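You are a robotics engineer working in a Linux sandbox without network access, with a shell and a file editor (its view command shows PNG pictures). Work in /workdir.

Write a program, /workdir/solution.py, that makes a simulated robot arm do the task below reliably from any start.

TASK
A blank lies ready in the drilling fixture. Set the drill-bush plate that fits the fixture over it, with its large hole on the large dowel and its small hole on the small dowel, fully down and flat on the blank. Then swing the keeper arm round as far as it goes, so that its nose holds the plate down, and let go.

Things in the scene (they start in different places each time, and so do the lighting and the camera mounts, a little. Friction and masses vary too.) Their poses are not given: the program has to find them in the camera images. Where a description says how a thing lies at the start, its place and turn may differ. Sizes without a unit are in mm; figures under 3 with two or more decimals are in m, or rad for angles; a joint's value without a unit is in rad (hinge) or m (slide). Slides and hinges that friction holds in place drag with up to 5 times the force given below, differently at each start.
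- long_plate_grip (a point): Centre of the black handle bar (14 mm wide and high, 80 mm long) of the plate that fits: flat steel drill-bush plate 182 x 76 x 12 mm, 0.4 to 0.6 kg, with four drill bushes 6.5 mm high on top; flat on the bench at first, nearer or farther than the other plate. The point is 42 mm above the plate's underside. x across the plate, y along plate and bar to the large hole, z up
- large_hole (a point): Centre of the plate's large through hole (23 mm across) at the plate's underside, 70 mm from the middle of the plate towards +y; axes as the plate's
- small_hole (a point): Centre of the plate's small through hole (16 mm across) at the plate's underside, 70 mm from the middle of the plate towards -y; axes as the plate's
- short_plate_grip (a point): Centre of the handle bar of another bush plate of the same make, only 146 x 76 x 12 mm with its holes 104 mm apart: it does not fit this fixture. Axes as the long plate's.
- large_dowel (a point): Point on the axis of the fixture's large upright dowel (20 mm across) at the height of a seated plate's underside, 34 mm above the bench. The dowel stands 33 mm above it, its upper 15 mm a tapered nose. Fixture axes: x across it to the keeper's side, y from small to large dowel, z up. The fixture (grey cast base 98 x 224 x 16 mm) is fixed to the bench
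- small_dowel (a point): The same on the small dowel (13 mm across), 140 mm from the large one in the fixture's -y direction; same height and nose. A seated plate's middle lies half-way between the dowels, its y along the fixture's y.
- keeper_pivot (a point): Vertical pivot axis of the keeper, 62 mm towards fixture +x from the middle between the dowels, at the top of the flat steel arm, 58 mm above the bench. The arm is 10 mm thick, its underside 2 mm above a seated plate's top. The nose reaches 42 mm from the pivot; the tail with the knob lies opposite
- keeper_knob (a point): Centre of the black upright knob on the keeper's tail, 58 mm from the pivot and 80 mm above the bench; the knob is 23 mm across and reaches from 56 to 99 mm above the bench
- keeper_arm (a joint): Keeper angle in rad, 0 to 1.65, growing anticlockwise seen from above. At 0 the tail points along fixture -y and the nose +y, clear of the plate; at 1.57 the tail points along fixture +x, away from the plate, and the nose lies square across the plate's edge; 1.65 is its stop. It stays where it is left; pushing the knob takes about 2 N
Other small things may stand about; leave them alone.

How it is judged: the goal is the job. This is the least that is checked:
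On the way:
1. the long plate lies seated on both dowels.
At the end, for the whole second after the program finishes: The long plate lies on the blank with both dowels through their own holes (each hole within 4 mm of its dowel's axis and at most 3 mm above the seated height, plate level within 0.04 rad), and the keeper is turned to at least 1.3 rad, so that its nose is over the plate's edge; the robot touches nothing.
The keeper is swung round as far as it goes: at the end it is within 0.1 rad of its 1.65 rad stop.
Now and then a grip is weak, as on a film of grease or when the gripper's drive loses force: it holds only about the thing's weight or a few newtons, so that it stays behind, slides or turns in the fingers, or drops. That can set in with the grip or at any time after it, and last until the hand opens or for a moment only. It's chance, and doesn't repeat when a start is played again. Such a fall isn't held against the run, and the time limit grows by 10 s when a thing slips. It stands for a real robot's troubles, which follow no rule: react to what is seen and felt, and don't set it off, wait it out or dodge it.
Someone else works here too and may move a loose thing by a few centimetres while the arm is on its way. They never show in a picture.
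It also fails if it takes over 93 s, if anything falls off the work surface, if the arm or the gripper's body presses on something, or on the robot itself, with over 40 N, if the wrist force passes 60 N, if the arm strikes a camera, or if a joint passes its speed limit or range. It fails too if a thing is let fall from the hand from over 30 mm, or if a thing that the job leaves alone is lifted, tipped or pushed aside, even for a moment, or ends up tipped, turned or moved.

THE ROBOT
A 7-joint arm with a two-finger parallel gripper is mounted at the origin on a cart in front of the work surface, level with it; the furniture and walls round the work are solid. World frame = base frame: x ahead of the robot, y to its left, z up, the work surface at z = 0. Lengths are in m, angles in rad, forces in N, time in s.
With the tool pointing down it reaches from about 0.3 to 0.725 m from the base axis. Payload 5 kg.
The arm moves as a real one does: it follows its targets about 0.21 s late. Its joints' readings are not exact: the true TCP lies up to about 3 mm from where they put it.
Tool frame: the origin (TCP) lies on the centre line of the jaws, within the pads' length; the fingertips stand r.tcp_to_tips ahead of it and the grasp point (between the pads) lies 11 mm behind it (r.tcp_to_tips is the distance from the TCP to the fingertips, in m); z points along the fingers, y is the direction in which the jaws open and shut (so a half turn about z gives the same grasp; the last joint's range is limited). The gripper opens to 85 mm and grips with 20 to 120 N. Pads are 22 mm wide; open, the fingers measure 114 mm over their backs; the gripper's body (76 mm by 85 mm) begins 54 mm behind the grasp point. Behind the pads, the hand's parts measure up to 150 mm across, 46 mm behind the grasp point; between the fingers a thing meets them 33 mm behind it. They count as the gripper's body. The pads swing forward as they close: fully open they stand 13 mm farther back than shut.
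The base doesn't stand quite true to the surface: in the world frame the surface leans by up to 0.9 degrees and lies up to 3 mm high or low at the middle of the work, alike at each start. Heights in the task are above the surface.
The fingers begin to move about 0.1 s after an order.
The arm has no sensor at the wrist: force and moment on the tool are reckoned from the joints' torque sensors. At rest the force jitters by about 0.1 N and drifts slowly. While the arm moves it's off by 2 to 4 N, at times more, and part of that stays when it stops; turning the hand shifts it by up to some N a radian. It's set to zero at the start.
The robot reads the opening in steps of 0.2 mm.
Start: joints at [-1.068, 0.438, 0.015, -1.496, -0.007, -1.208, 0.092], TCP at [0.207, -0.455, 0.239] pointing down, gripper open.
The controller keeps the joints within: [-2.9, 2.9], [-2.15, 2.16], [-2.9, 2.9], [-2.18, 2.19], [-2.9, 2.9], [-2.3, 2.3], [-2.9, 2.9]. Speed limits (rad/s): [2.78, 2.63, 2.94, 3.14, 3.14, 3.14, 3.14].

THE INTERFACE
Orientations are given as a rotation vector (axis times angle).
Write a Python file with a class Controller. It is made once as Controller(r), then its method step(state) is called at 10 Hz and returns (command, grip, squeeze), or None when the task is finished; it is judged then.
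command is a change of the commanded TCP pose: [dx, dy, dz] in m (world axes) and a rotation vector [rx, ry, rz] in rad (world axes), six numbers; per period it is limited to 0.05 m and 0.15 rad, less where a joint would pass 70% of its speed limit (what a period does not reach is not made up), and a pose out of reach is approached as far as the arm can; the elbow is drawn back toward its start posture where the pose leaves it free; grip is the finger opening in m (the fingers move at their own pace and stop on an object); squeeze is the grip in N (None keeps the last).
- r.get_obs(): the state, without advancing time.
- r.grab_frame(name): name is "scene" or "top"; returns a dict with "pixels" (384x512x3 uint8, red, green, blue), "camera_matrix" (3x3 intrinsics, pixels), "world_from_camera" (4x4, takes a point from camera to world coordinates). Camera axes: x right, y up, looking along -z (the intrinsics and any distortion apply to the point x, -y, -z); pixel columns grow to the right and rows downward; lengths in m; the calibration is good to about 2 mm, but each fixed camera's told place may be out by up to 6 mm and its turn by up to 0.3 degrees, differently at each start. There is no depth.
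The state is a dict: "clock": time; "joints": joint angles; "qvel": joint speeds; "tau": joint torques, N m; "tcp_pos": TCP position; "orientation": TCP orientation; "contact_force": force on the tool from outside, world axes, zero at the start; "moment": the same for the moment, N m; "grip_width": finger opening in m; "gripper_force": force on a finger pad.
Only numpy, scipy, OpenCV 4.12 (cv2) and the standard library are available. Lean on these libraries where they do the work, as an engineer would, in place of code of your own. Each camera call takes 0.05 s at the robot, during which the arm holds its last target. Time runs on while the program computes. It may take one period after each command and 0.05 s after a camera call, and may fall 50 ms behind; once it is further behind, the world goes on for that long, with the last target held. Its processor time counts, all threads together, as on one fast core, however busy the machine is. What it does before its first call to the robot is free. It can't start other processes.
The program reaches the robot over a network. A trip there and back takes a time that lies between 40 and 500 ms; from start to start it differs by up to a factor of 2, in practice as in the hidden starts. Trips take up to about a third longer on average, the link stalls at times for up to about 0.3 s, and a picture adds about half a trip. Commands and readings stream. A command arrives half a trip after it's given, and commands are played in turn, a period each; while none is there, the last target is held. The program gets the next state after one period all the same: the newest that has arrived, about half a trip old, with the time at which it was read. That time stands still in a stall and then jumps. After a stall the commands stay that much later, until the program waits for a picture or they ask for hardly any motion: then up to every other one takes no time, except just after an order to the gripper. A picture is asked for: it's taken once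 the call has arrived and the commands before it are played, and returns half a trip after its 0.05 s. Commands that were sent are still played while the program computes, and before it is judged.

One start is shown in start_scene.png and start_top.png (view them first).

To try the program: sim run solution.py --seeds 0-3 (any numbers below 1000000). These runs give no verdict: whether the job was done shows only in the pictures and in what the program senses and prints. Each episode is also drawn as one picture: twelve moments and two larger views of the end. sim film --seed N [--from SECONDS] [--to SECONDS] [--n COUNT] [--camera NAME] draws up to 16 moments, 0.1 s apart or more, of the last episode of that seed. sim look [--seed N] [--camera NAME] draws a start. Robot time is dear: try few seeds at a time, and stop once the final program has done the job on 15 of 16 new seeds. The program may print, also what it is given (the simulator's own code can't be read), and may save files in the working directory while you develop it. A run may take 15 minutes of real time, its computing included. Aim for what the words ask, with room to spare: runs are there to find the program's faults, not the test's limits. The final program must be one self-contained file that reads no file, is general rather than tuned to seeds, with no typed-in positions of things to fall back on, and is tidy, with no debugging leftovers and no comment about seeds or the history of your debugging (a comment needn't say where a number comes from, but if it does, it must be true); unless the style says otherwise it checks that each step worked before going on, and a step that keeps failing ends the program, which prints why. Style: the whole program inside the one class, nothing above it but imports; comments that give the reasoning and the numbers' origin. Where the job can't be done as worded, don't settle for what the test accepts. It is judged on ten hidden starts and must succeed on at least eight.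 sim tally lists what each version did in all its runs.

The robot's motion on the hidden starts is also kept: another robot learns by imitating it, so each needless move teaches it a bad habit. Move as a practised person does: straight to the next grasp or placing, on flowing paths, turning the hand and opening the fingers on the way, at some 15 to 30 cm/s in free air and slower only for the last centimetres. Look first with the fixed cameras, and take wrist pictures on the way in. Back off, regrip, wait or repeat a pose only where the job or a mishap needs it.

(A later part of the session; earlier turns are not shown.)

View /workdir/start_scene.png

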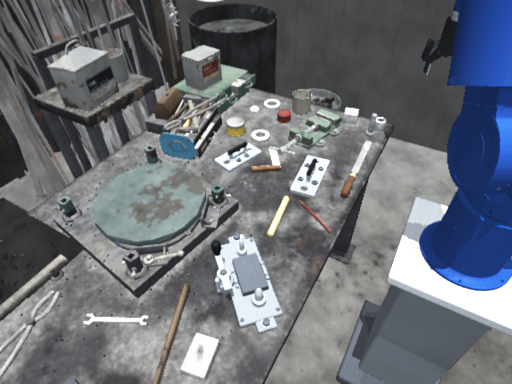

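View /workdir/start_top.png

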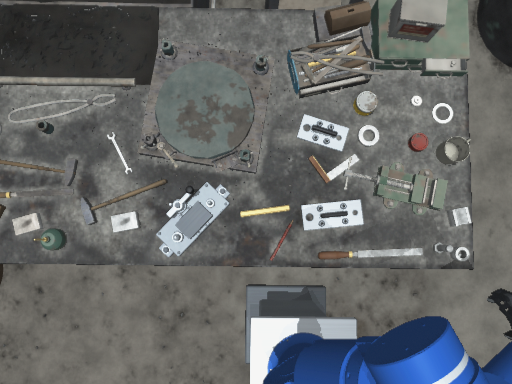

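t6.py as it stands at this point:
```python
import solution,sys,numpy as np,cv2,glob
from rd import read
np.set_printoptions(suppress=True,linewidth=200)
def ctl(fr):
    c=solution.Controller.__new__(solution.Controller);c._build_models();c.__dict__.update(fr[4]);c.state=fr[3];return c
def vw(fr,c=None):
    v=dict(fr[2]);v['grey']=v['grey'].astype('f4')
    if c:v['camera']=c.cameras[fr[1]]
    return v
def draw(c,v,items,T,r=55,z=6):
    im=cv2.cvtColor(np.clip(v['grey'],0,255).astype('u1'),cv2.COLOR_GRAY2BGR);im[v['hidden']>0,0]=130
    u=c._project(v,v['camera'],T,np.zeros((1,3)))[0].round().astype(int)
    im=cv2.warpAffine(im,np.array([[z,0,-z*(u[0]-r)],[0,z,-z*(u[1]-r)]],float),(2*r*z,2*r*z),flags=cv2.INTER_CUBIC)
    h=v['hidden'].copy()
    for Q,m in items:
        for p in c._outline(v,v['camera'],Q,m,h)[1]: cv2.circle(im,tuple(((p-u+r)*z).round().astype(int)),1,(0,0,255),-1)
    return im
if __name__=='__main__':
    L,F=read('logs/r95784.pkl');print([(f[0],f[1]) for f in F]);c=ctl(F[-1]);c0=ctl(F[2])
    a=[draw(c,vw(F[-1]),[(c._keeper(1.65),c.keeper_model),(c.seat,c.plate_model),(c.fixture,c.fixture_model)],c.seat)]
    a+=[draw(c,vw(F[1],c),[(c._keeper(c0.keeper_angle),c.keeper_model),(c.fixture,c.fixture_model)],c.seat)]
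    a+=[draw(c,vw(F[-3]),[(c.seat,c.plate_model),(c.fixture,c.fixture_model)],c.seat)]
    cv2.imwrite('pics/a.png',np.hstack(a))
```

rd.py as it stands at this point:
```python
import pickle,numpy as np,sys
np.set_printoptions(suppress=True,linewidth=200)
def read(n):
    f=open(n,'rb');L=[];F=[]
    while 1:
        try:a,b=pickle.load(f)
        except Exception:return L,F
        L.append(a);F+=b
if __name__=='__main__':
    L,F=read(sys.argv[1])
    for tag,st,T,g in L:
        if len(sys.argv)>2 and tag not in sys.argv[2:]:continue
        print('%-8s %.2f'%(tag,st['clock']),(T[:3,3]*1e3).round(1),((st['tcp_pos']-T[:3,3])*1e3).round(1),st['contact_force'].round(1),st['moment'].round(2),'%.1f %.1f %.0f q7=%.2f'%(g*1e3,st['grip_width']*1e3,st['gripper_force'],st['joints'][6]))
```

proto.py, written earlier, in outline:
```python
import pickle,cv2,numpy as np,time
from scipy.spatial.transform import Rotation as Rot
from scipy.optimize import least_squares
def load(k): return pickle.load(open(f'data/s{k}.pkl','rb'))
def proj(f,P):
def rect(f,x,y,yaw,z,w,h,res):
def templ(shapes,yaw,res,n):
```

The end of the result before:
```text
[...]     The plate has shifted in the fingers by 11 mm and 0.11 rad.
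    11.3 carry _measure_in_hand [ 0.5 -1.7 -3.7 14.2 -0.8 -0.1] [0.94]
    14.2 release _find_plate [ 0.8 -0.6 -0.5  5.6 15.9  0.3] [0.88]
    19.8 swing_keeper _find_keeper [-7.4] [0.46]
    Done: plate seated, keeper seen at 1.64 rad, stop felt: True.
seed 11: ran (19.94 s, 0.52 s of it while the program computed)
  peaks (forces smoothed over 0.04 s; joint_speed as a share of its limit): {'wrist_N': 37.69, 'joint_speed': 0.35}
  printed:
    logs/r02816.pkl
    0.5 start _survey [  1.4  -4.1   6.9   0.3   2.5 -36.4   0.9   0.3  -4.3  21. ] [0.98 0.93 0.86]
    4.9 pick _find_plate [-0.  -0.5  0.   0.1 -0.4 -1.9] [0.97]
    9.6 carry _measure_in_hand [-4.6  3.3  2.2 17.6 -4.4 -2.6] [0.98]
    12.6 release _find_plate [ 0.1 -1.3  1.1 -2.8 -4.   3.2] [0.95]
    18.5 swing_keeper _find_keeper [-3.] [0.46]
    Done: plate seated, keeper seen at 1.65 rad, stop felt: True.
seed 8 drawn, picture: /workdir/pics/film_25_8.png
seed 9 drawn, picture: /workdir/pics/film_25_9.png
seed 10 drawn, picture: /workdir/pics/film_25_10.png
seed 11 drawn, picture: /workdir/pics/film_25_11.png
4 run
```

```bash
cd /workdir; cat > t9.py <<'E'
from t6 import *
rows=[]
for n in sys.argv[1:]:
    L,F=read('logs/r%s.pkl'%n);a=[]
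    I=[i for i,f in enumerate(F) if f[0]=='carry'][:2];J=I[-1]+1
    for i in I:
        c=ctl(F[i]);v=vw(F[i]);ih=c._measure_in_hand([vw(F[j]) for j in I]);print(n,F[i][3]['clock'],v['tcp'][:3,3]*1e3,np.round(np.r_[c._gap(c.in_hand,ih)]*1e3,1))
        a.append(draw(c,v,[(v['tcp']@ih,c.plate_model)],v['tcp']@ih,45,7))
    rows.append(np.vstack(a))
cv2.imwrite('pics/a.png',np.hstack(rows))
E
python3 t9.py 97528 22727 68485; python3 rd.py logs/r97528.pkl | awk '$2>4.5&&$2<7.6||$2>9.2'; python3 rd.py logs/r22727.pkl | awk '$2>4.6&&$2<10.5'; python3 rd.py logs/r68485.pkl | awk '$2>14.6&&$2<19'
```

View /workdir/pics/a.png

```text
97528 10.0583 [447.77176049 346.10355856 119.83149688] [ -5.   -2.7  -4.3   0.7 -48.1   9.6]
97528 10.4 [447.29299084 346.03226819 118.7223797 ] [ -5.   -2.7  -4.3   0.7 -48.1   9.6]
22727 9.9583 [438.45412779 357.87384863 121.53730981] [  -8.1   -1.    -8.   -25.9 -101.7   10.4]
22727 10.2333 [437.71528953 358.6506641  121.38345416] [  -8.1   -1.    -8.   -25.9 -101.7   10.4]
68485 9.4667 [430.41496313 265.43630039 119.64697238] [ 2.5 -0.6  3.3 -0.5 14.2 -0.4]
68485 9.9083 [429.55656729 266.129724   118.69389336] [ 2.5 -0.6  3.3 -0.5 14.2 -0.4]
pick     4.74 [510.9 -28.7  82.6] [0.7 0.9 3.5] [-0.5 -1.1 -0.6] [ 0.03 -0.01 -0.01] 60.0 60.1 0 q7=1.32
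pick     4.85 [508.6 -30.   82.6] [3.4 1.3 2.2] [-0.4  0.6 -1.2] [-0.13  0.03  0.06] 60.0 60.1 0 q7=1.32
pick     4.94 [504.4 -32.4  82.7] [8.  3.7 2. ] [-0.6  0.2 -0. ] [ 0.   -0.01  0.06] 60.0 60.1 0 q7=1.32
pick     5.05 [499.4 -35.3  82.7] [13.   6.5  1.8] [-0.9  0.2 -0.5] [-0.04 -0.01  0.08] 60.0 60.1 0 q7=1.32
pick     5.13 [495.2 -37.8  81.6] [17.1  8.6  2.9] [-0.4 -0.1 -1. ] [-0.07  0.01  0.03] 60.0 60.1 0 q7=1.32
pick     5.23 [492.9 -39.1  75.5] [18.5  9.4  8.6] [-0.1  0.4 -0.7] [-0.08  0.02  0.04] 60.0 60.1 0 q7=1.32
pick     5.34 [492.5 -39.4  64.3] [15.6  8.5 18.1] [ 0.2 -0.4 -1.5] [-0.11  0.04 -0.01] 60.0 60.1 0 q7=1.31
pick     5.43 [492.4 -39.4  51.1] [11.2  7.  29.2] [-0.2 -1.  -0.4] [ 0.01  0.01 -0.01] 60.0 60.1 0 q7=1.31
pick     5.55 [492.4 -39.4  40. ] [ 5.4  4.9 38.3] [-0.4 -1.2 -1.2] [-0.05  0.05 -0.01] 60.0 60.1 0 q7=1.30
pick     5.64 [492.4 -39.4  33.9] [ 3.2  3.2 44.2] [-0.4 -0.2 -0.3] [-0.04  0.01  0.01] 60.0 60.1 0 q7=1.29
pick     5.74 [492.4 -39.4  32.7] [ 2.6  1.7 43.8] [ 0.9 -1.  -1.2] [-0.09  0.1  -0.13] 60.0 60.1 0 q7=1.29
pick     5.85 [492.4 -39.4  32.7] [ 4.2  0.6 39.3] [-2.3  0.1 -0.9] [-0.15 -0.03  0.22] 0.0 60.1 0 q7=1.29
pick     5.94 [492.4 -39.4  33.2] [ 3.5 -0.3 28.6] [-0.   0.5 -1.1] [-0.13  0.04  0.03] 0.0 60.1 0 q7=1.28
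pick     6.05 [492.4 -39.4  34.3] [ 0.5 -1.3 12.5] [-0.9 -0.5 -1.7] [-0.08  0.02  0.06] 0.0 60.1 0 q7=1.28
pick     6.15 [492.4 -39.4  34.7] [-1.4 -1.6  2.7] [-1.2 -0.8 -2.4] [-0.12  0.04  0.05] 0.0 60.1 0 q7=1.28
pick     6.22 [492.4 -39.4  34.7] [-1.4 -1.3 -0.3] [ 1.1 -0.9 -2.6] [-0.15  0.12 -0.14] 0.0 56.4 0 q7=1.28
pick     6.33 [492.4 -39.4  34.7] [-0.4 -0.7 -0.8] [-0.8 -2.2 -2.1] [-0.1   0.03 -0.01] 0.0 40.6 0 q7=1.28
pick     6.44 [492.4 -39.4  34.7] [-0.4 -0.3 -0.7] [-0.4 -1.8 -2.4] [-0.13  0.08 -0.05] 0.0 24.3 0 q7=1.28
carry    6.55 [492.4 -39.4  36.2] [-0.6 -0.3 -2. ] [-1.  -0.8  0.1] [-0.01  0.16  0.01] 0.0 13.5 28 q7=1.28
carry    6.63 [492.4 -39.4  44.1] [-0.9 -0.3 -9.9] [-0.7 -0.8 -4.9] [-0.08  0.04  0.01] 0.0 13.5 27 q7=1.27
carry    6.75 [492.4 -39.4  60.1] [ -1.1  -0.2 -25.8] [-0.6 -0.9 -5.6] [-0.12  0.04  0.01] 0.0 13.5 27 q7=1.27
carry    6.85 [492.4 -39.4  82.3] [ -1.3  -0.3 -47.9] [-1.  -1.  -5.1] [-0.08  0.02  0.05] 0.0 13.5 27 q7=1.27
carry    6.95 [492.3 -38.4 106.3] [ -0.5  -1.3 -71.5] [-1.2 -1.3 -5.1] [-0.07  0.03  0.04] 0.0 13.5 27 q7=1.27
carry    7.01 [491.9 -35.2 127.2] [  0.8  -4.5 -91.9] [-0.9 -0.8 -5.3] [-0.11 -0.2   0.19] 0.0 13.5 27 q7=1.27
carry    7.12 [491.1 -28.5 141.2] [  -1.3  -11.2 -103.4] [-0.9 -1.4 -8.1] [-0.21  0.15 -0.01] 0.0 13.5 27 q7=1.27
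carry    7.23 [489.9 -18.  147.1] [ -0.8 -21.7 -97.2] [-0.4  0.3 -7.6] [-0.24  0.13  0.02] 0.0 13.5 27 q7=1.27
carry    7.35 [488.1  -3.2 147.6] [  2.4 -36.5 -74.9] [ -0.2  -2.5 -10.3] [ 0.12  0.3  -0.12] 0.0 13.4 26 q7=1.26
carry    7.44 [485.9  15.8 147.6] [  5.5 -54.5 -54.6] [ 0.1 -2.1 -5.1] [-0.58 -0.06  0.03] 0.0 13.4 27 q7=1.26
carry    7.55 [483.2  38.7 147.5] [  9.5 -74.9 -31.7] [-0.2  0.3 -4.7] [-0.22  0.04  0.04] 0.0 13.4 27 q7=1.26
carry    9.25 [447.2 346.7 118.3] [  1.9 -16.4  29.5] [-0.5  0.2 -5.4] [-0.08  0.    0.02] 0.0 13.4 28 q7=1.62
carry    9.31 [447.2 346.7 118.3] [  1.4 -11.5  28.8] [-0.1  1.5 -6. ] [-0.22  0.01 -0.02] 0.0 13.4 28 q7=1.62
carry    9.45 [447.2 346.7 118.3] [-0.4 -4.8 24.8] [ 0.6 -0.  -3.2] [ 0.06 -0.07 -0.02] 0.0 13.4 28 q7=1.62
carry    9.51 [447.2 346.7 118.3] [-1.7 -3.  21. ] [ 0.  -1.5 -4.7] [-0.22  0.14 -0.09] 0.0 13.4 28 q7=1.62
insert   10.40 [447.2 346.5 118.3] [ 0.1 -0.5  0.4] [ 0.2  0.2 -0.8] [-0.39 -0.36  0.06] 0.0 13.4 29 q7=1.62
insert   10.50 [447.3 345.7 117.9] [-0.1  0.3  0.8] [ 0.3  0.3 -1. ] [-0.44 -0.41  0.08] 0.0 13.4 29 q7=1.62
insert   10.59 [447.5 344.4 117. ] [-0.3  1.6  1.8] [ 0.5  0.2 -0.9] [-0.45 -0.45  0.07] 0.0 13.4 29 q7=1.62
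insert   10.72 [447.7 343.1 115.3] [-0.5  2.9  3.4] [ 0.4  0.3 -0.8] [-0.45 -0.46  0.1 ] 0.0 13.4 29 q7=1.62
insert   10.82 [447.9 342.3 112.9] [-0.6  3.7  5.8] [ 1.  -0.1 -1.2] [-0.46 -0.51  0.08] 0.0 13.4 29 q7=1.62
insert   10.91 [447.9 342.2 109.8] [-0.6  3.8  9.1] [ 0.4 -0.7 -2.3] [-0.46 -0.31  0.03] 0.0 13.4 28 q7=1.62
insert   11.00 [447.9 342.1 106.1] [-0.8  4.3 12.6] [-0.3 -0.3 -2.6] [-0.6  -0.22  0.02] 0.0 13.4 28 q7=1.62
insert   11.12 [447.9 342.1 101.8] [-0.1  3.6 15.8] [-1.   0.3 -1.5] [-0.17 -0.23  0.15] 0.0 13.4 28 q7=1.63
insert   11.22 [447.8 342.1  97.1] [-0.5  2.1 18.7] [ 0.3 -1.6 -3.3] [-0.38 -0.17  0.01] 0.0 13.4 28 q7=1.63
insert   11.29 [447.8 342.1  92.3] [-0.8  1.2 21.8] [-0.1 -0.8 -2.6] [-0.23 -0.17  0.04] 0.0 13.4 28 q7=1.63
insert   11.42 [447.8 342.1  87.4] [-0.5  0.5 23.4] [ 0.9 -1.6 -2.8] [-0.37 -0.2  -0.04] 0.0 13.4 28 q7=1.64
insert   11.53 [447.8 342.1  82.8] [-0.   0.  24.3] [ 0.3 -2.5 -3.9] [-0.71 -0.34  0.03] 0.0 13.4 28 q7=1.64
insert   11.59 [447.8 342.1  78.5] [ 0.3 -0.4 25.9] [ 1. -3. -4.] [-0.68 -0.28 -0.04] 0.0 13.4 28 q7=1.64
insert   11.68 [447.8 342.1  74.7] [ 0.5 -0.7 25.6] [-0.1 -1.3 -5.2] [-0.58 -0.18  0.03] 0.0 13.4 28 q7=1.64
insert   11.82 [447.8 342.1  71.6] [ 0.6 -0.7 22.1] [ 0.1 -2.  -4.3] [-0.61 -0.18 -0.  ] 0.0 13.4 28 q7=1.64
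insert   11.92 [447.8 342.1  69.2] [ 0.7 -0.8 20.2] [ 0.1 -3.9 -5. ] [-0.58 -0.14 -0.03] 0.0 13.4 28 q7=1.64
insert   12.03 [447.8 342.   67.6] [ 0.9 -0.9 16.9] [ 0.6 -2.5 -5.2] [-0.62 -0.06 -0.1 ] 0.0 13.4 28 q7=1.64
insert   12.12 [447.8 342.   66.7] [ 0.7 -0.6 14. ] [-1.5  0.9  0.9] [-0.33 -0.24  0.08] 0.0 13.4 29 q7=1.64
insert   12.12 [447.8 342.   66.3] [ 0.7 -0.6 14.3] [-1.5  0.9  0.9] [-0.33 -0.24  0.08] 0.0 13.4 29 q7=1.64
insert   12.32 [447.8 342.1  73.7] [-0.7  1.  -0. ] [-11.1   4.2  10.9] [ 0.33  1.75 -0.19] 0.0 13.4 30 q7=1.64
pick     4.80 [562.6 -26.7  81.5] [-0.2  1.1  6.7] [-1.7 -0.8  0.5] [0.12 0.05 0.19] 60.0 60.1 0 q7=1.28
pick     4.80 [562.6 -26.7  75.4] [-0.1  1.1 12.8] [-1.7 -0.8  0.5] [0.12 0.05 0.19] 60.0 60.1 0 q7=1.28
pick     4.80 [562.5 -26.7  64.2] [-0.1  1.1 24. ] [-1.7 -0.8  0.5] [0.12 0.05 0.19] 60.0 60.1 0 q7=1.28
pick     5.13 [562.4 -26.7  51. ] [ 1.1 -0.3 33.5] [-1.1  0.3 -0.1] [-0.02 -0.13  0.02] 60.0 60.1 0 q7=1.28
pick     5.23 [562.4 -26.7  39.8] [ 1.1 -0.5 44.5] [-1.4 -0.2  0. ] [-0.   -0.17  0.11] 60.0 60.1 0 q7=1.28
pick     5.33 [562.3 -26.7  33.8] [ 1.2 -0.9 49.6] [-0.2  0.3  0.2] [-0.03 -0.03 -0.04] 60.0 60.1 0 q7=1.28
pick     5.42 [562.3 -26.7  32.6] [ 1.4 -1.1 47.9] [0.5 0.9 1.3] [-0.03  0.21 -0.2 ] 60.0 60.1 0 q7=1.28
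pick     5.53 [562.3 -26.7  32.6] [ 1.5 -1.1 40.4] [-1.5 -0.7  0.8] [ 0.09 -0.08  0.22] 0.0 60.1 0 q7=1.28
pick     5.54 [562.3 -26.7  33. ] [ 1.4 -1.  39.2] [-2.5 -0.8 -0.2] [ 0.05 -0.35  0.29] 0.0 60.1 0 q7=1.28
pick     5.74 [562.3 -26.7  34.2] [-0.3 -0.5 14.8] [-1.9  0.1 -0.6] [-0.02 -0.25  0.09] 0.0 60.1 0 q7=1.28
pick     5.84 [562.3 -26.7  34.6] [-1.1 -0.4  5.1] [-0.2  0.3 -2.1] [-0.11 -0.27 -0.04] 0.0 60.1 0 q7=1.28
pick     5.93 [562.3 -26.7  34.6] [-1.1 -0.4  0.6] [ 0.4  0.8 -0.2] [-0.05  0.08 -0.15] 0.0 59.4 0 q7=1.28
pick     6.03 [562.3 -26.7  34.6] [-0.4 -0.3 -0.6] [ 0.3 -0.5 -0.7] [ 0.03 -0.05  0.06] 0.0 46.9 0 q7=1.28
pick     6.14 [562.3 -26.7  34.6] [-0.1 -0.4 -0.5] [-0.2 -0.  -0.8] [-0.03 -0.15  0.02] 0.0 29.2 0 q7=1.28
pick     6.24 [562.3 -26.7  34.6] [-0.2 -0.3 -0.5] [7.  4.8 1.9] [ 0.64 -1.75 -0.03] 0.0 14.2 4 q7=1.27
carry    6.33 [562.3 -26.7  36. ] [-0.4 -0.4 -1.8] [1.1 0.2 3.3] [-0.08 -0.55  0.03] 0.0 13.4 29 q7=1.27
carry    6.43 [562.3 -26.7  43.9] [-0.7 -0.3 -9.7] [ 0.   1.  -0.6] [-0.17 -0.34 -0.14] 0.0 13.4 28 q7=1.27
carry    6.53 [562.3 -26.7  60. ] [ -0.9  -0.3 -25.8] [-0.6  0.6 -3.6] [-0.06 -0.08 -0.08] 0.0 13.4 27 q7=1.27
carry    6.64 [562.3 -26.7  82.2] [ -1.1  -0.2 -47.9] [-0.6  0.3 -4.6] [ 0.04  0.02 -0.  ] 0.0 13.4 27 q7=1.27
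carry    6.72 [562.  -25.8 106.2] [ -0.9  -1.1 -71.8] [-1.1  0.2 -4.9] [ 0.03  0.11 -0.01] 0.0 13.4 27 q7=1.27
carry    6.83 [561.1 -22.9 127.1] [  1.5  -3.9 -92. ] [-0.5 -0.2 -6.1] [ 0.   -0.22  0.1 ] 0.0 13.4 27 q7=1.27
carry    6.94 [559.2 -17.  141.2] [   1.2   -9.9 -104.7] [-1.4 -0.1 -7. ] [ 0.02 -0.18  0.1 ] 0.0 13.4 27 q7=1.27
carry    7.03 [556.1  -7.5 147.1] [   2.4  -19.4 -103.6] [ 0.3 -3.8 -9.5] [ 0.07 -0.09  0.24] 0.0 13.4 27 q7=1.26
carry    7.14 [551.8   5.8 147.7] [  7.2 -32.8 -85. ] [-1.4  4.7 -8.1] [1.32 0.3  0.04] 0.0 13.4 27 q7=1.26
carry    7.22 [546.2  23.  147.7] [ 14.2 -50.4 -68.2] [-1.1  4.  -5.2] [ 1.27 -0.16  0.  ] 0.0 13.4 27 q7=1.26
carry    7.33 [539.4  43.9 147.8] [ 22.2 -71.5 -41.8] [-1.1  0.2 -4.3] [0.27 0.01 0.14] 0.0 13.4 27 q7=1.26
carry    7.43 [531.6  68.  147.8] [ 29.6 -93.2 -22.9] [-0.9 -0.8 -5. ] [ 0.04 -0.21  0.15] 0.0 13.4 27 q7=1.26
carry    7.54 [522.9  94.7 147.9] [  36.1 -113.    -9.5] [-2.3 -2.4 -6. ] [ 0.   -0.26  0.4 ] 0.0 13.4 27 q7=1.27
carry    7.64 [513.6 123.5 148. ] [  45.  -130.4   -2. ] [-0.5 -1.2 -3.9] [-0.02 -0.18  0.17] 0.0 13.4 27 q7=1.28
carry    7.73 [503.9 153.4 148. ] [  49.9 -146.3   -0.2] [ 1.2 -1.1 -4.4] [0.02 0.04 0.09] 0.0 13.4 27 q7=1.30
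carry    7.83 [494.  183.7 148.1] [  50.1 -158.3   -0.6] [-0.5 -1.1 -4.8] [0.05 0.09 0.13] 0.0 13.4 27 q7=1.32
carry    7.92 [484.4 213.5 148.2] [  51.9 -169.    -0.4] [ 0.1 -0.9 -4.7] [-0.01  0.19  0.03] 0.0 13.4 27 q7=1.35
carry    8.02 [475.1 241.9 148.3] [  54.9 -175.8   -0.1] [-0.1 -0.2 -5.9] [-0.08 -0.17  0.  ] 0.0 13.4 27 q7=1.38
carry    8.13 [466.6 268.3 148.3] [  53.7 -172.2    0.3] [ 0.1 -0.7 -5.6] [-0.1  -0.1   0.01] 0.0 13.4 27 q7=1.42
carry    8.23 [458.9 291.9 148.4] [  52.2 -167.3    0.5] [-1.2  0.  -4.1] [-0.    0.07  0.02] 0.0 13.4 27 q7=1.47
carry    8.34 [452.3 312.2 148.4] [  48.3 -154.8    0.5] [-0.3 -0.6 -6. ] [ 0.03 -0.17  0.13] 0.0 13.4 27 q7=1.51
carry    8.41 [446.9 328.8 148.5] [  47.  -151.     0.4] [ 0.3 -0.1 -4.3] [ 0.08 -0.    0.08] 0.0 13.4 27 q7=1.54
carry    8.53 [442.8 341.5 148.5] [  37.5 -127.4    0. ] [-2.4 -0.2 -5.3] [-0.    0.    0.06] 0.0 13.4 27 q7=1.60
carry    8.63 [439.9 350.4 148.5] [  32.3 -107.8    1.9] [-2.2 -1.  -4.9] [ 0.14 -0.09  0.26] 0.0 13.4 27 q7=1.64
carry    8.73 [438.2 355.7 148.5] [ 26.7 -86.7   4.1] [-0.9  0.2 -5.3] [ 0.04 -0.12  0.05] 0.0 13.4 27 q7=1.68
carry    8.83 [437.4 358.2 144.1] [ 19.8 -66.1   8.5] [-0.9  0.9 -5.6] [ 0.   -0.1  -0.04] 0.0 13.4 27 q7=1.72
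carry    8.94 [437.2 358.8 133.1] [ 12.4 -45.6  19. ] [-0.8 -0.7 -6. ] [ 0.17 -0.07  0.25] 0.0 13.4 27 q7=1.75
carry    9.03 [437.2 358.9 123. ] [  8.6 -32.3  28.9] [-0.4 -1.6 -4. ] [0.29 0.23 0.38] 0.0 13.4 27 q7=1.77
carry    9.14 [437.2 358.9 120. ] [  4.9 -17.8  30.7] [-1.2  0.5 -5.5] [ 0.07 -0.16  0.07] 0.0 13.4 27 q7=1.79
carry    9.24 [437.2 358.9 120. ] [ 2.7 -9.9 29.2] [-1.2 -0.5 -6.2] [ 0.13 -0.25  0.21] 0.0 13.4 27 q7=1.80
carry    9.34 [437.2 358.9 120. ] [ 0.8 -5.4 26.6] [ 0.3  0.4 -6.4] [ 0.05 -0.35  0.03] 0.0 13.4 27 q7=1.80
carry    9.44 [437.2 358.9 120. ] [-0.9 -2.2 21.1] [-1.9 -0.8 -4.3] [-0.06  0.08  0.07] 0.0 13.4 27 q7=1.81
carry    10.23 [437.7 357.1 117.7] [-0.   1.5  3.6] [-1.8  0.2 -4.8] [ 0.   -0.2   0.04] 0.0 13.4 27 q7=1.81
carry    10.35 [438.8 353.6 113.1] [-1.4  4.9  7.6] [-1.8  0.7 -5.5] [-0.07 -0.18 -0.07] 0.0 13.4 27 q7=1.80
carry    10.44 [438.9 353.3 112.6] [-1.6  5.2  7.7] [-2.2  1.  -5.7] [-0.12 -0.23 -0.13] 0.0 13.4 27 q7=1.80
swing_keeper 14.61 [516.8 272.   77.3] [-6.2 -3.1 24. ] [ 2.9  0.7 -0.9] [-0.05 -0.   -0.28] 40.0 39.9 0 q7=1.38
swing_keeper 14.71 [518.1 273.5  77.3] [-5.5 -3.9 11.5] [ 1.8 -1.4 -1.8] [-0.08 -0.03 -0.12] 40.0 39.9 0 q7=1.37
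swing_keeper 14.75 [519.8 275.7  77.3] [-6.6 -6.   8.1] [ 2.   0.6 -1.1] [-0.03 -0.01 -0.18] 40.0 39.9 0 q7=1.37
swing_keeper 14.91 [521.9 278.8  77.2] [-6.7 -8.7  3.1] [ 1.4  0.8 -1.6] [-0.11 -0.03 -0.15] 40.0 39.9 0 q7=1.37
swing_keeper 15.01 [524.2 282.9  77.2] [ -8.3 -12.5   2.7] [ 0.6  0.7 -0.2] [-0.01 -0.02 -0.05] 40.0 39.9 0 q7=1.36
swing_keeper 15.11 [526.6 287.9  77.1] [-10.6 -16.8   1.7] [ 1.5 -0.1  1. ] [ 0.09  0.04 -0.15] 40.0 39.9 0 q7=1.34
swing_keeper 15.21 [528.6 294.   77. ] [-11. -21.   1.] [ 2.2  0.5 -0.4] [-0.01 -0.   -0.21] 40.0 39.9 0 q7=1.32
swing_keeper 15.31 [530.1 300.8  77. ] [ -9.3 -24.9   0.9] [ 0.2  0.2 -0.7] [-0.05 -0.01 -0.03] 40.0 39.9 0 q7=1.28
swing_keeper 15.39 [530.8 308.3  76.9] [ -9.  -30.5   0.7] [-6.5 -4.6  4.8] [-1.09  1.57 -0.23] 40.0 40.1 4 q7=1.24
swing_keeper 15.50 [530.5 316.   76.8] [ -7.  -34.9   0.6] [-6.5 -3.1  4.6] [-0.96  1.63 -0.35] 40.0 40.1 4 q7=1.18
swing_keeper 15.60 [529.2 323.6  76.7] [ -3.4 -38.    0.6] [-5.3 -5.1  4.2] [-1.08  1.56 -0.37] 40.0 40.1 4 q7=1.11
swing_keeper 15.69 [526.9 330.9  76.7] [  1.  -40.3   0.6] [-4.  -5.6  5. ] [-1.12  1.5  -0.42] 40.0 40.1 4 q7=1.03
swing_keeper 15.80 [523.8 337.4  76.6] [  6.  -40.2   0.5] [-3.6 -6.1  5.2] [-1.31  1.33 -0.37] 40.0 40.1 4 q7=0.93
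swing_keeper 15.89 [520.3 343.   76.6] [ 10.6 -39.6   0.5] [-2.2 -6.5  4.7] [-1.48  1.1  -0.39] 40.0 40.1 4 q7=0.84
swing_keeper 15.97 [516.7 347.7  76.5] [ 14.6 -38.8   0.5] [-2.1 -7.8  4.1] [-1.65  0.87 -0.29] 40.0 40.1 4 q7=0.76
swing_keeper 16.11 [513.3 351.3  76.5] [ 17.4 -31.9   0.4] [ 1.6 -8.   5.8] [-1.77  0.58 -0.34] 40.0 40.1 4 q7=0.61
swing_keeper 16.18 [510.3 354.1  76.5] [ 19.4 -29.1   0.5] [ 3.3 -7.5  6.5] [-1.81  0.37 -0.38] 40.0 40.1 4 q7=0.53
swing_keeper 16.29 [507.8 356.   76.5] [ 19.8 -23.1   0.8] [ 1.2 -7.7 -1. ] [-1.67  0.58 -0.37] 40.0 40.1 4 q7=0.42
swing_keeper 16.41 [506.  357.3  76.5] [ 19.9 -16.    1.4] [ 5.1 -7.2 -2.3] [-1.68  0.17 -0.35] 40.0 40.1 4 q7=0.31
swing_keeper 16.51 [504.7 358.2  76.5] [ 18.9 -12.    1. ] [ 9.4 -5.4  7.1] [-1.75 -0.51 -0.31] 40.0 40.1 4 q7=0.22
swing_keeper 16.60 [503.9 358.8  76.4] [ 17.4 -10.   -0. ] [14.3 -3.5  9. ] [-1.53 -1.45 -0.21] 40.0 40.1 5 q7=0.15
swing_keeper 16.69 [503.1 359.2  76.4] [16.  -9.2 -1.1] [17.  -3.3 12.5] [-1.34 -1.95  0.01] 40.0 40.1 6 q7=0.09
swing_keeper 16.77 [502.4 359.7  76.4] [15.3 -9.2 -1.8] [18.7 -0.3 11.6] [-1.09 -2.65 -0.08] 40.0 40.1 7 q7=0.05
swing_keeper 16.91 [501.6 360.1  76.4] [13.4 -7.6 -1.7] [25.5  0.5  1.9] [-0.44 -3.49  0.25] 40.0 40.1 8 q7=-0.02
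swing_keeper 16.98 [500.9 360.5  76.4] [12.6 -5.8 -1.7] [23.3  1.3  3.2] [-0.4  -3.23  0.17] 40.0 40.1 8 q7=-0.04
swing_keeper 17.11 [500.1 361.   76.4] [10.5 -2.2 -1.8] [23.7  3.2  7. ] [-0.33 -3.09  0.15] 40.0 40.1 8 q7=-0.08
swing_keeper 17.21 [499.3 361.4  76.4] [10.2 -1.6 -1.9] [24.9  4.9  9.7] [-0.04 -3.61  0.19] 40.0 40.1 8 q7=-0.10
swing_keeper 17.30 [500.8 360.3  76.4] [ 8.3 -0.6 -1.9] [29.1  6.7 10.8] [ 0.3  -4.23  0.33] 40.0 40.1 9 q7=-0.12
swing_keeper 17.41 [506.1 356.7  76.5] [ 2.   3.2 -2.2] [31.9  8.3 10.3] [ 0.55 -4.56  0.4 ] 40.0 40.1 10 q7=-0.14
swing_keeper 17.50 [510.6 353.7  79.6] [-3.6  6.6 -5.6] [30.   8.   8.3] [ 0.59 -4.31  0.36] 40.0 40.1 9 q7=-0.15
swing_keeper 17.60 [511.2 353.3  90.3] [ -5.6   7.3 -16.5] [29.   9.3  5.7] [ 0.78 -4.31  0.3 ] 40.0 40.1 9 q7=-0.17
swing_keeper 17.60 [511.2 353.3 108.5] [ -5.6   7.3 -34.7] [29.   9.3  5.7] [ 0.78 -4.31  0.3 ] 40.0 40.1 9 q7=-0.17
swing_keeper 17.81 [511.2 353.3 130.3] [ -6.5   7.7 -55.3] [13.8  2.7 -6.1] [-0.01 -1.3   0.07] 40.0 40.1 4 q7=-0.16
swing_keeper 17.89 [511.2 353.3 150.7] [ -4.7   7.1 -73.9] [ 6.5  4.6 -0.8] [ 0.04 -0.08 -0.15] 40.0 39.9 0 q7=-0.14
swing_keeper 17.99 [511.2 353.3 164.9] [ -2.6   5.4 -87. ] [ 5.7  3.9 -1. ] [ 0.03 -0.07 -0.16] 40.0 39.9 0 q7=-0.10
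swing_keeper 18.10 [511.2 353.3 170.9] [ -0.6   3.3 -90.8] [5.7 3.5 0. ] [ 0.01  0.03 -0.15] 40.0 39.9 0 q7=-0.06
swing_keeper 18.21 [511.2 353.3 171.5] [ -1.   -0.  -86.4] [ 7.4  4.1 -2.4] [ 0.04 -0.12 -0.2 ] 40.0 39.9 0 q7=-0.04
swing_keeper 18.82 [511.3 353.1 169.6] [ 0.1  0.4 -2.1] [ 5.1  3.4 -0.2] [ 0.03 -0.05 -0.18] 40.0 39.9 0 q7=-0.05
swing_keeper 18.92 [512.1 352.3 160.3] [-1.   0.4  8.9] [ 5.2  3.8 -0.8] [ 0.03 -0.08 -0.22] 40.0 39.9 0 q7=-0.05
```

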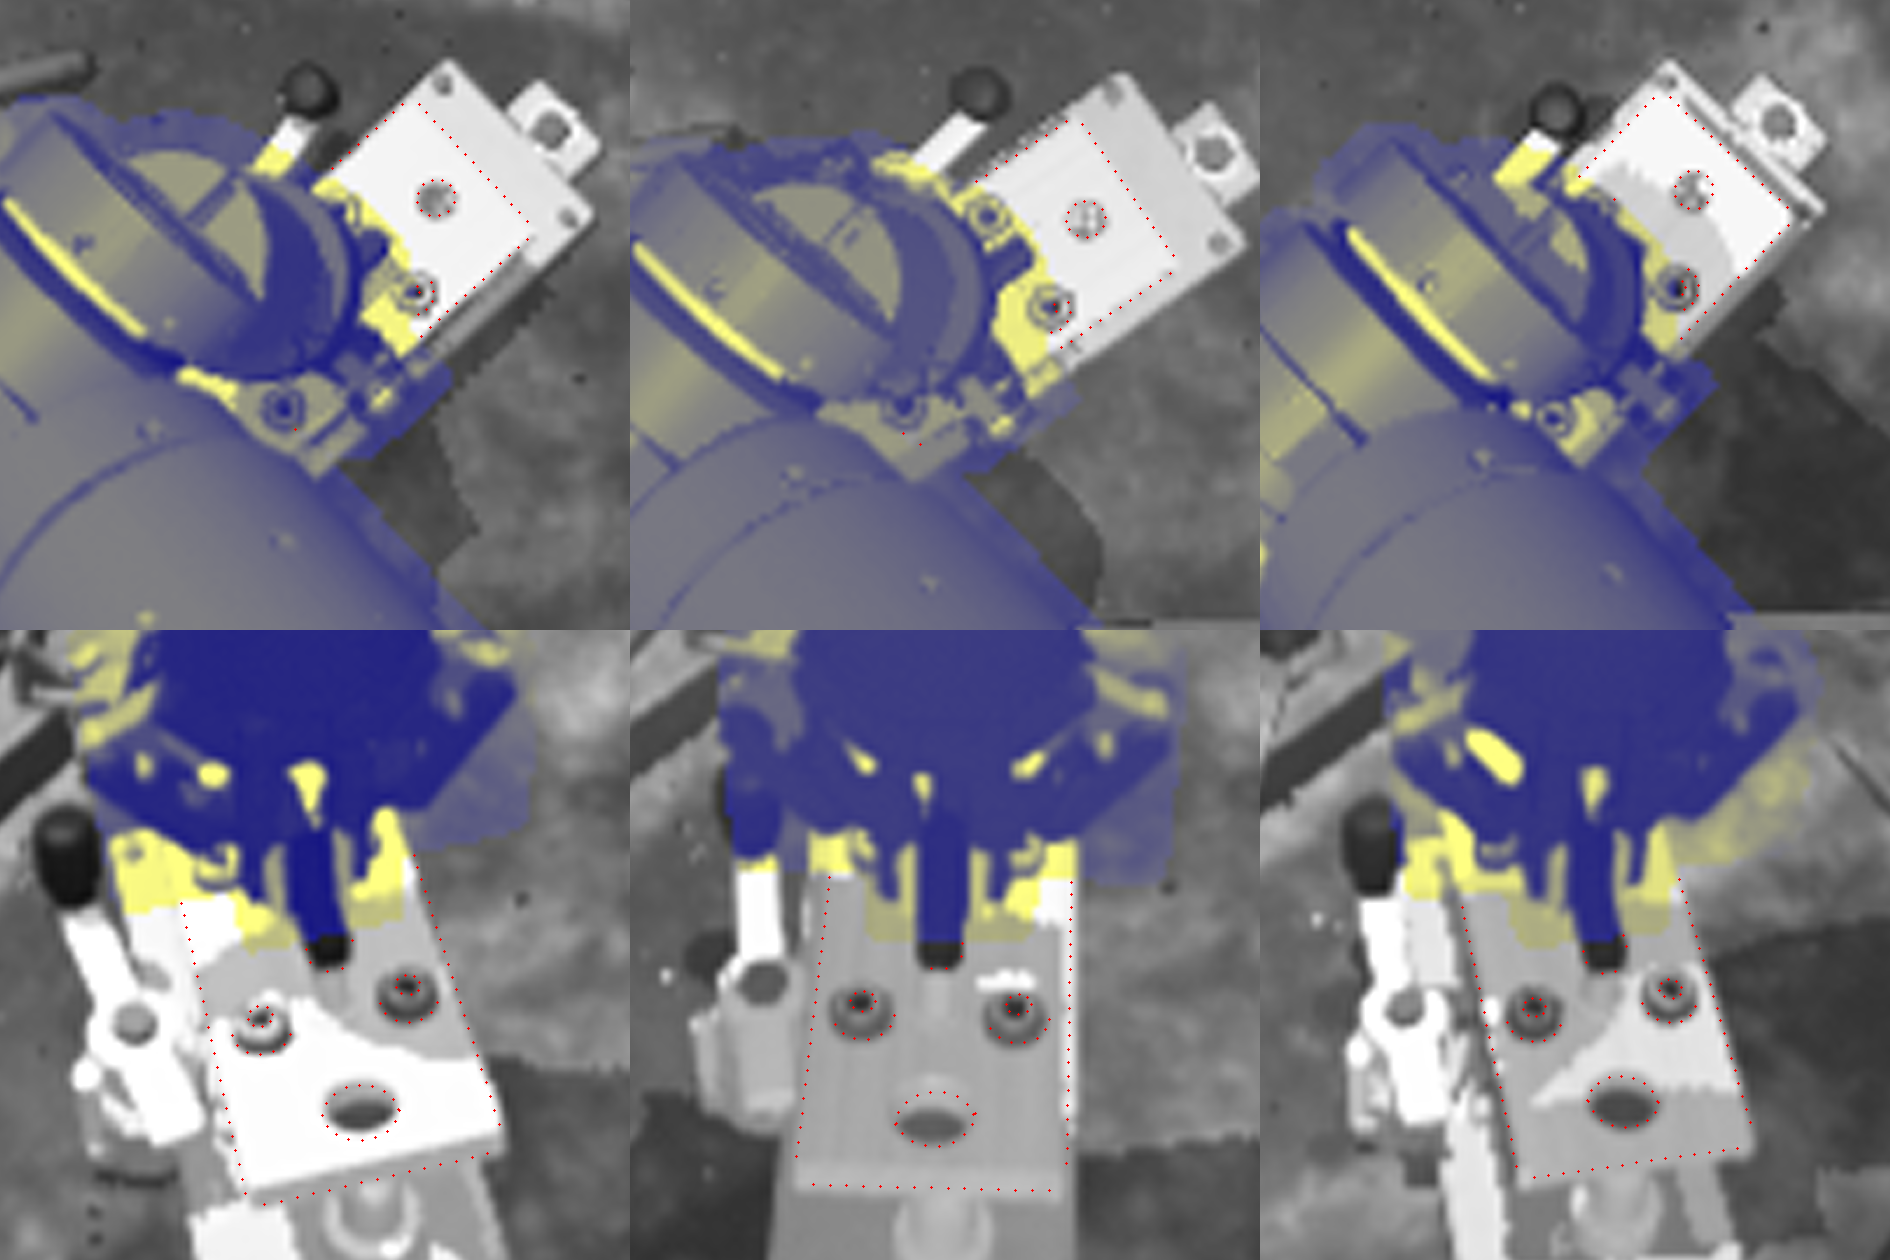

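```bash
cd /workdir; cat > t10.py <<'E'
from t6 import *
from proto import load
class R:
    def __init__(s,d):s.d=d
    def get_obs(s):return s.d['obs']
    def grab_frame(s,n):return s.d[n]
C=[]
for k in range(16):
    c=solution.Controller(R(load(k)));c._survey();C.append((c,[c._look('top'),c._look('scene')]))
    print(k,[(c.plate@[x,-.091,0,1])[:2].round(3) for x in(-.038,.038)])
rows=[]
for vi in(0,1):
  ims=[]
  for z in(.02,.03,.04,.05,.06):
    a,b=np.meshgrid(np.arange(-.08,-.2,-.0003),np.arange(.67,.5,-.0003));P=np.stack([b,a,a*0+z],-1)
    im=np.median([cv2.remap(V[vi]['grey'],c._project(V[vi],V[vi]['camera'],np.eye(4),P).astype('f4'),None,cv2.INTER_CUBIC) for c,V in C],0)
    ims.append(im)
  rows.append(np.hstack(ims))
cv2.imwrite('pics/a.png',np.vstack([np.dstack([rows[0],rows[0],rows[1]]),np.dstack([rows[1]]*3)]))
E
python3 t10.py
```

View /workdir/pics/a.png

```text
0 [array([ 0.587, -0.07 ]), array([ 0.661, -0.084])]
1 [array([ 0.595, -0.115]), array([ 0.67 , -0.119])]
2 [array([ 0.467, -0.154]), array([ 0.542, -0.14 ])]
3 [array([ 0.514, -0.045]), array([ 0.581, -0.081])]
4 [array([ 0.411, -0.129]), array([ 0.487, -0.137])]
5 [array([ 0.604, -0.151]), array([ 0.679, -0.159])]
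6 [array([ 0.659, -0.116]), array([ 0.725, -0.078])]
7 [array([ 0.376, -0.18 ]), array([ 0.448, -0.206])]
8 [array([ 0.562, -0.125]), array([ 0.632, -0.096])]
9 [array([ 0.389, -0.187]), array([ 0.465, -0.19 ])]
10 [array([ 0.505, -0.127]), array([ 0.577, -0.102])]
11 [array([ 0.438, -0.068]), array([ 0.509, -0.041])]
12 [array([ 0.54 , -0.129]), array([ 0.613, -0.108])]
13 [array([ 0.388, -0.208]), array([ 0.464, -0.204])]
14 [array([ 0.465, -0.108]), array([ 0.54 , -0.093])]
15 [array([ 0.404, -0.209]), array([ 0.48 , -0.198])]
[ WARN:0@11.185] global loadsave.cpp:1063 imwrite_ Unsupported depth image for selected encoder is fallbacked to CV_8U.
```

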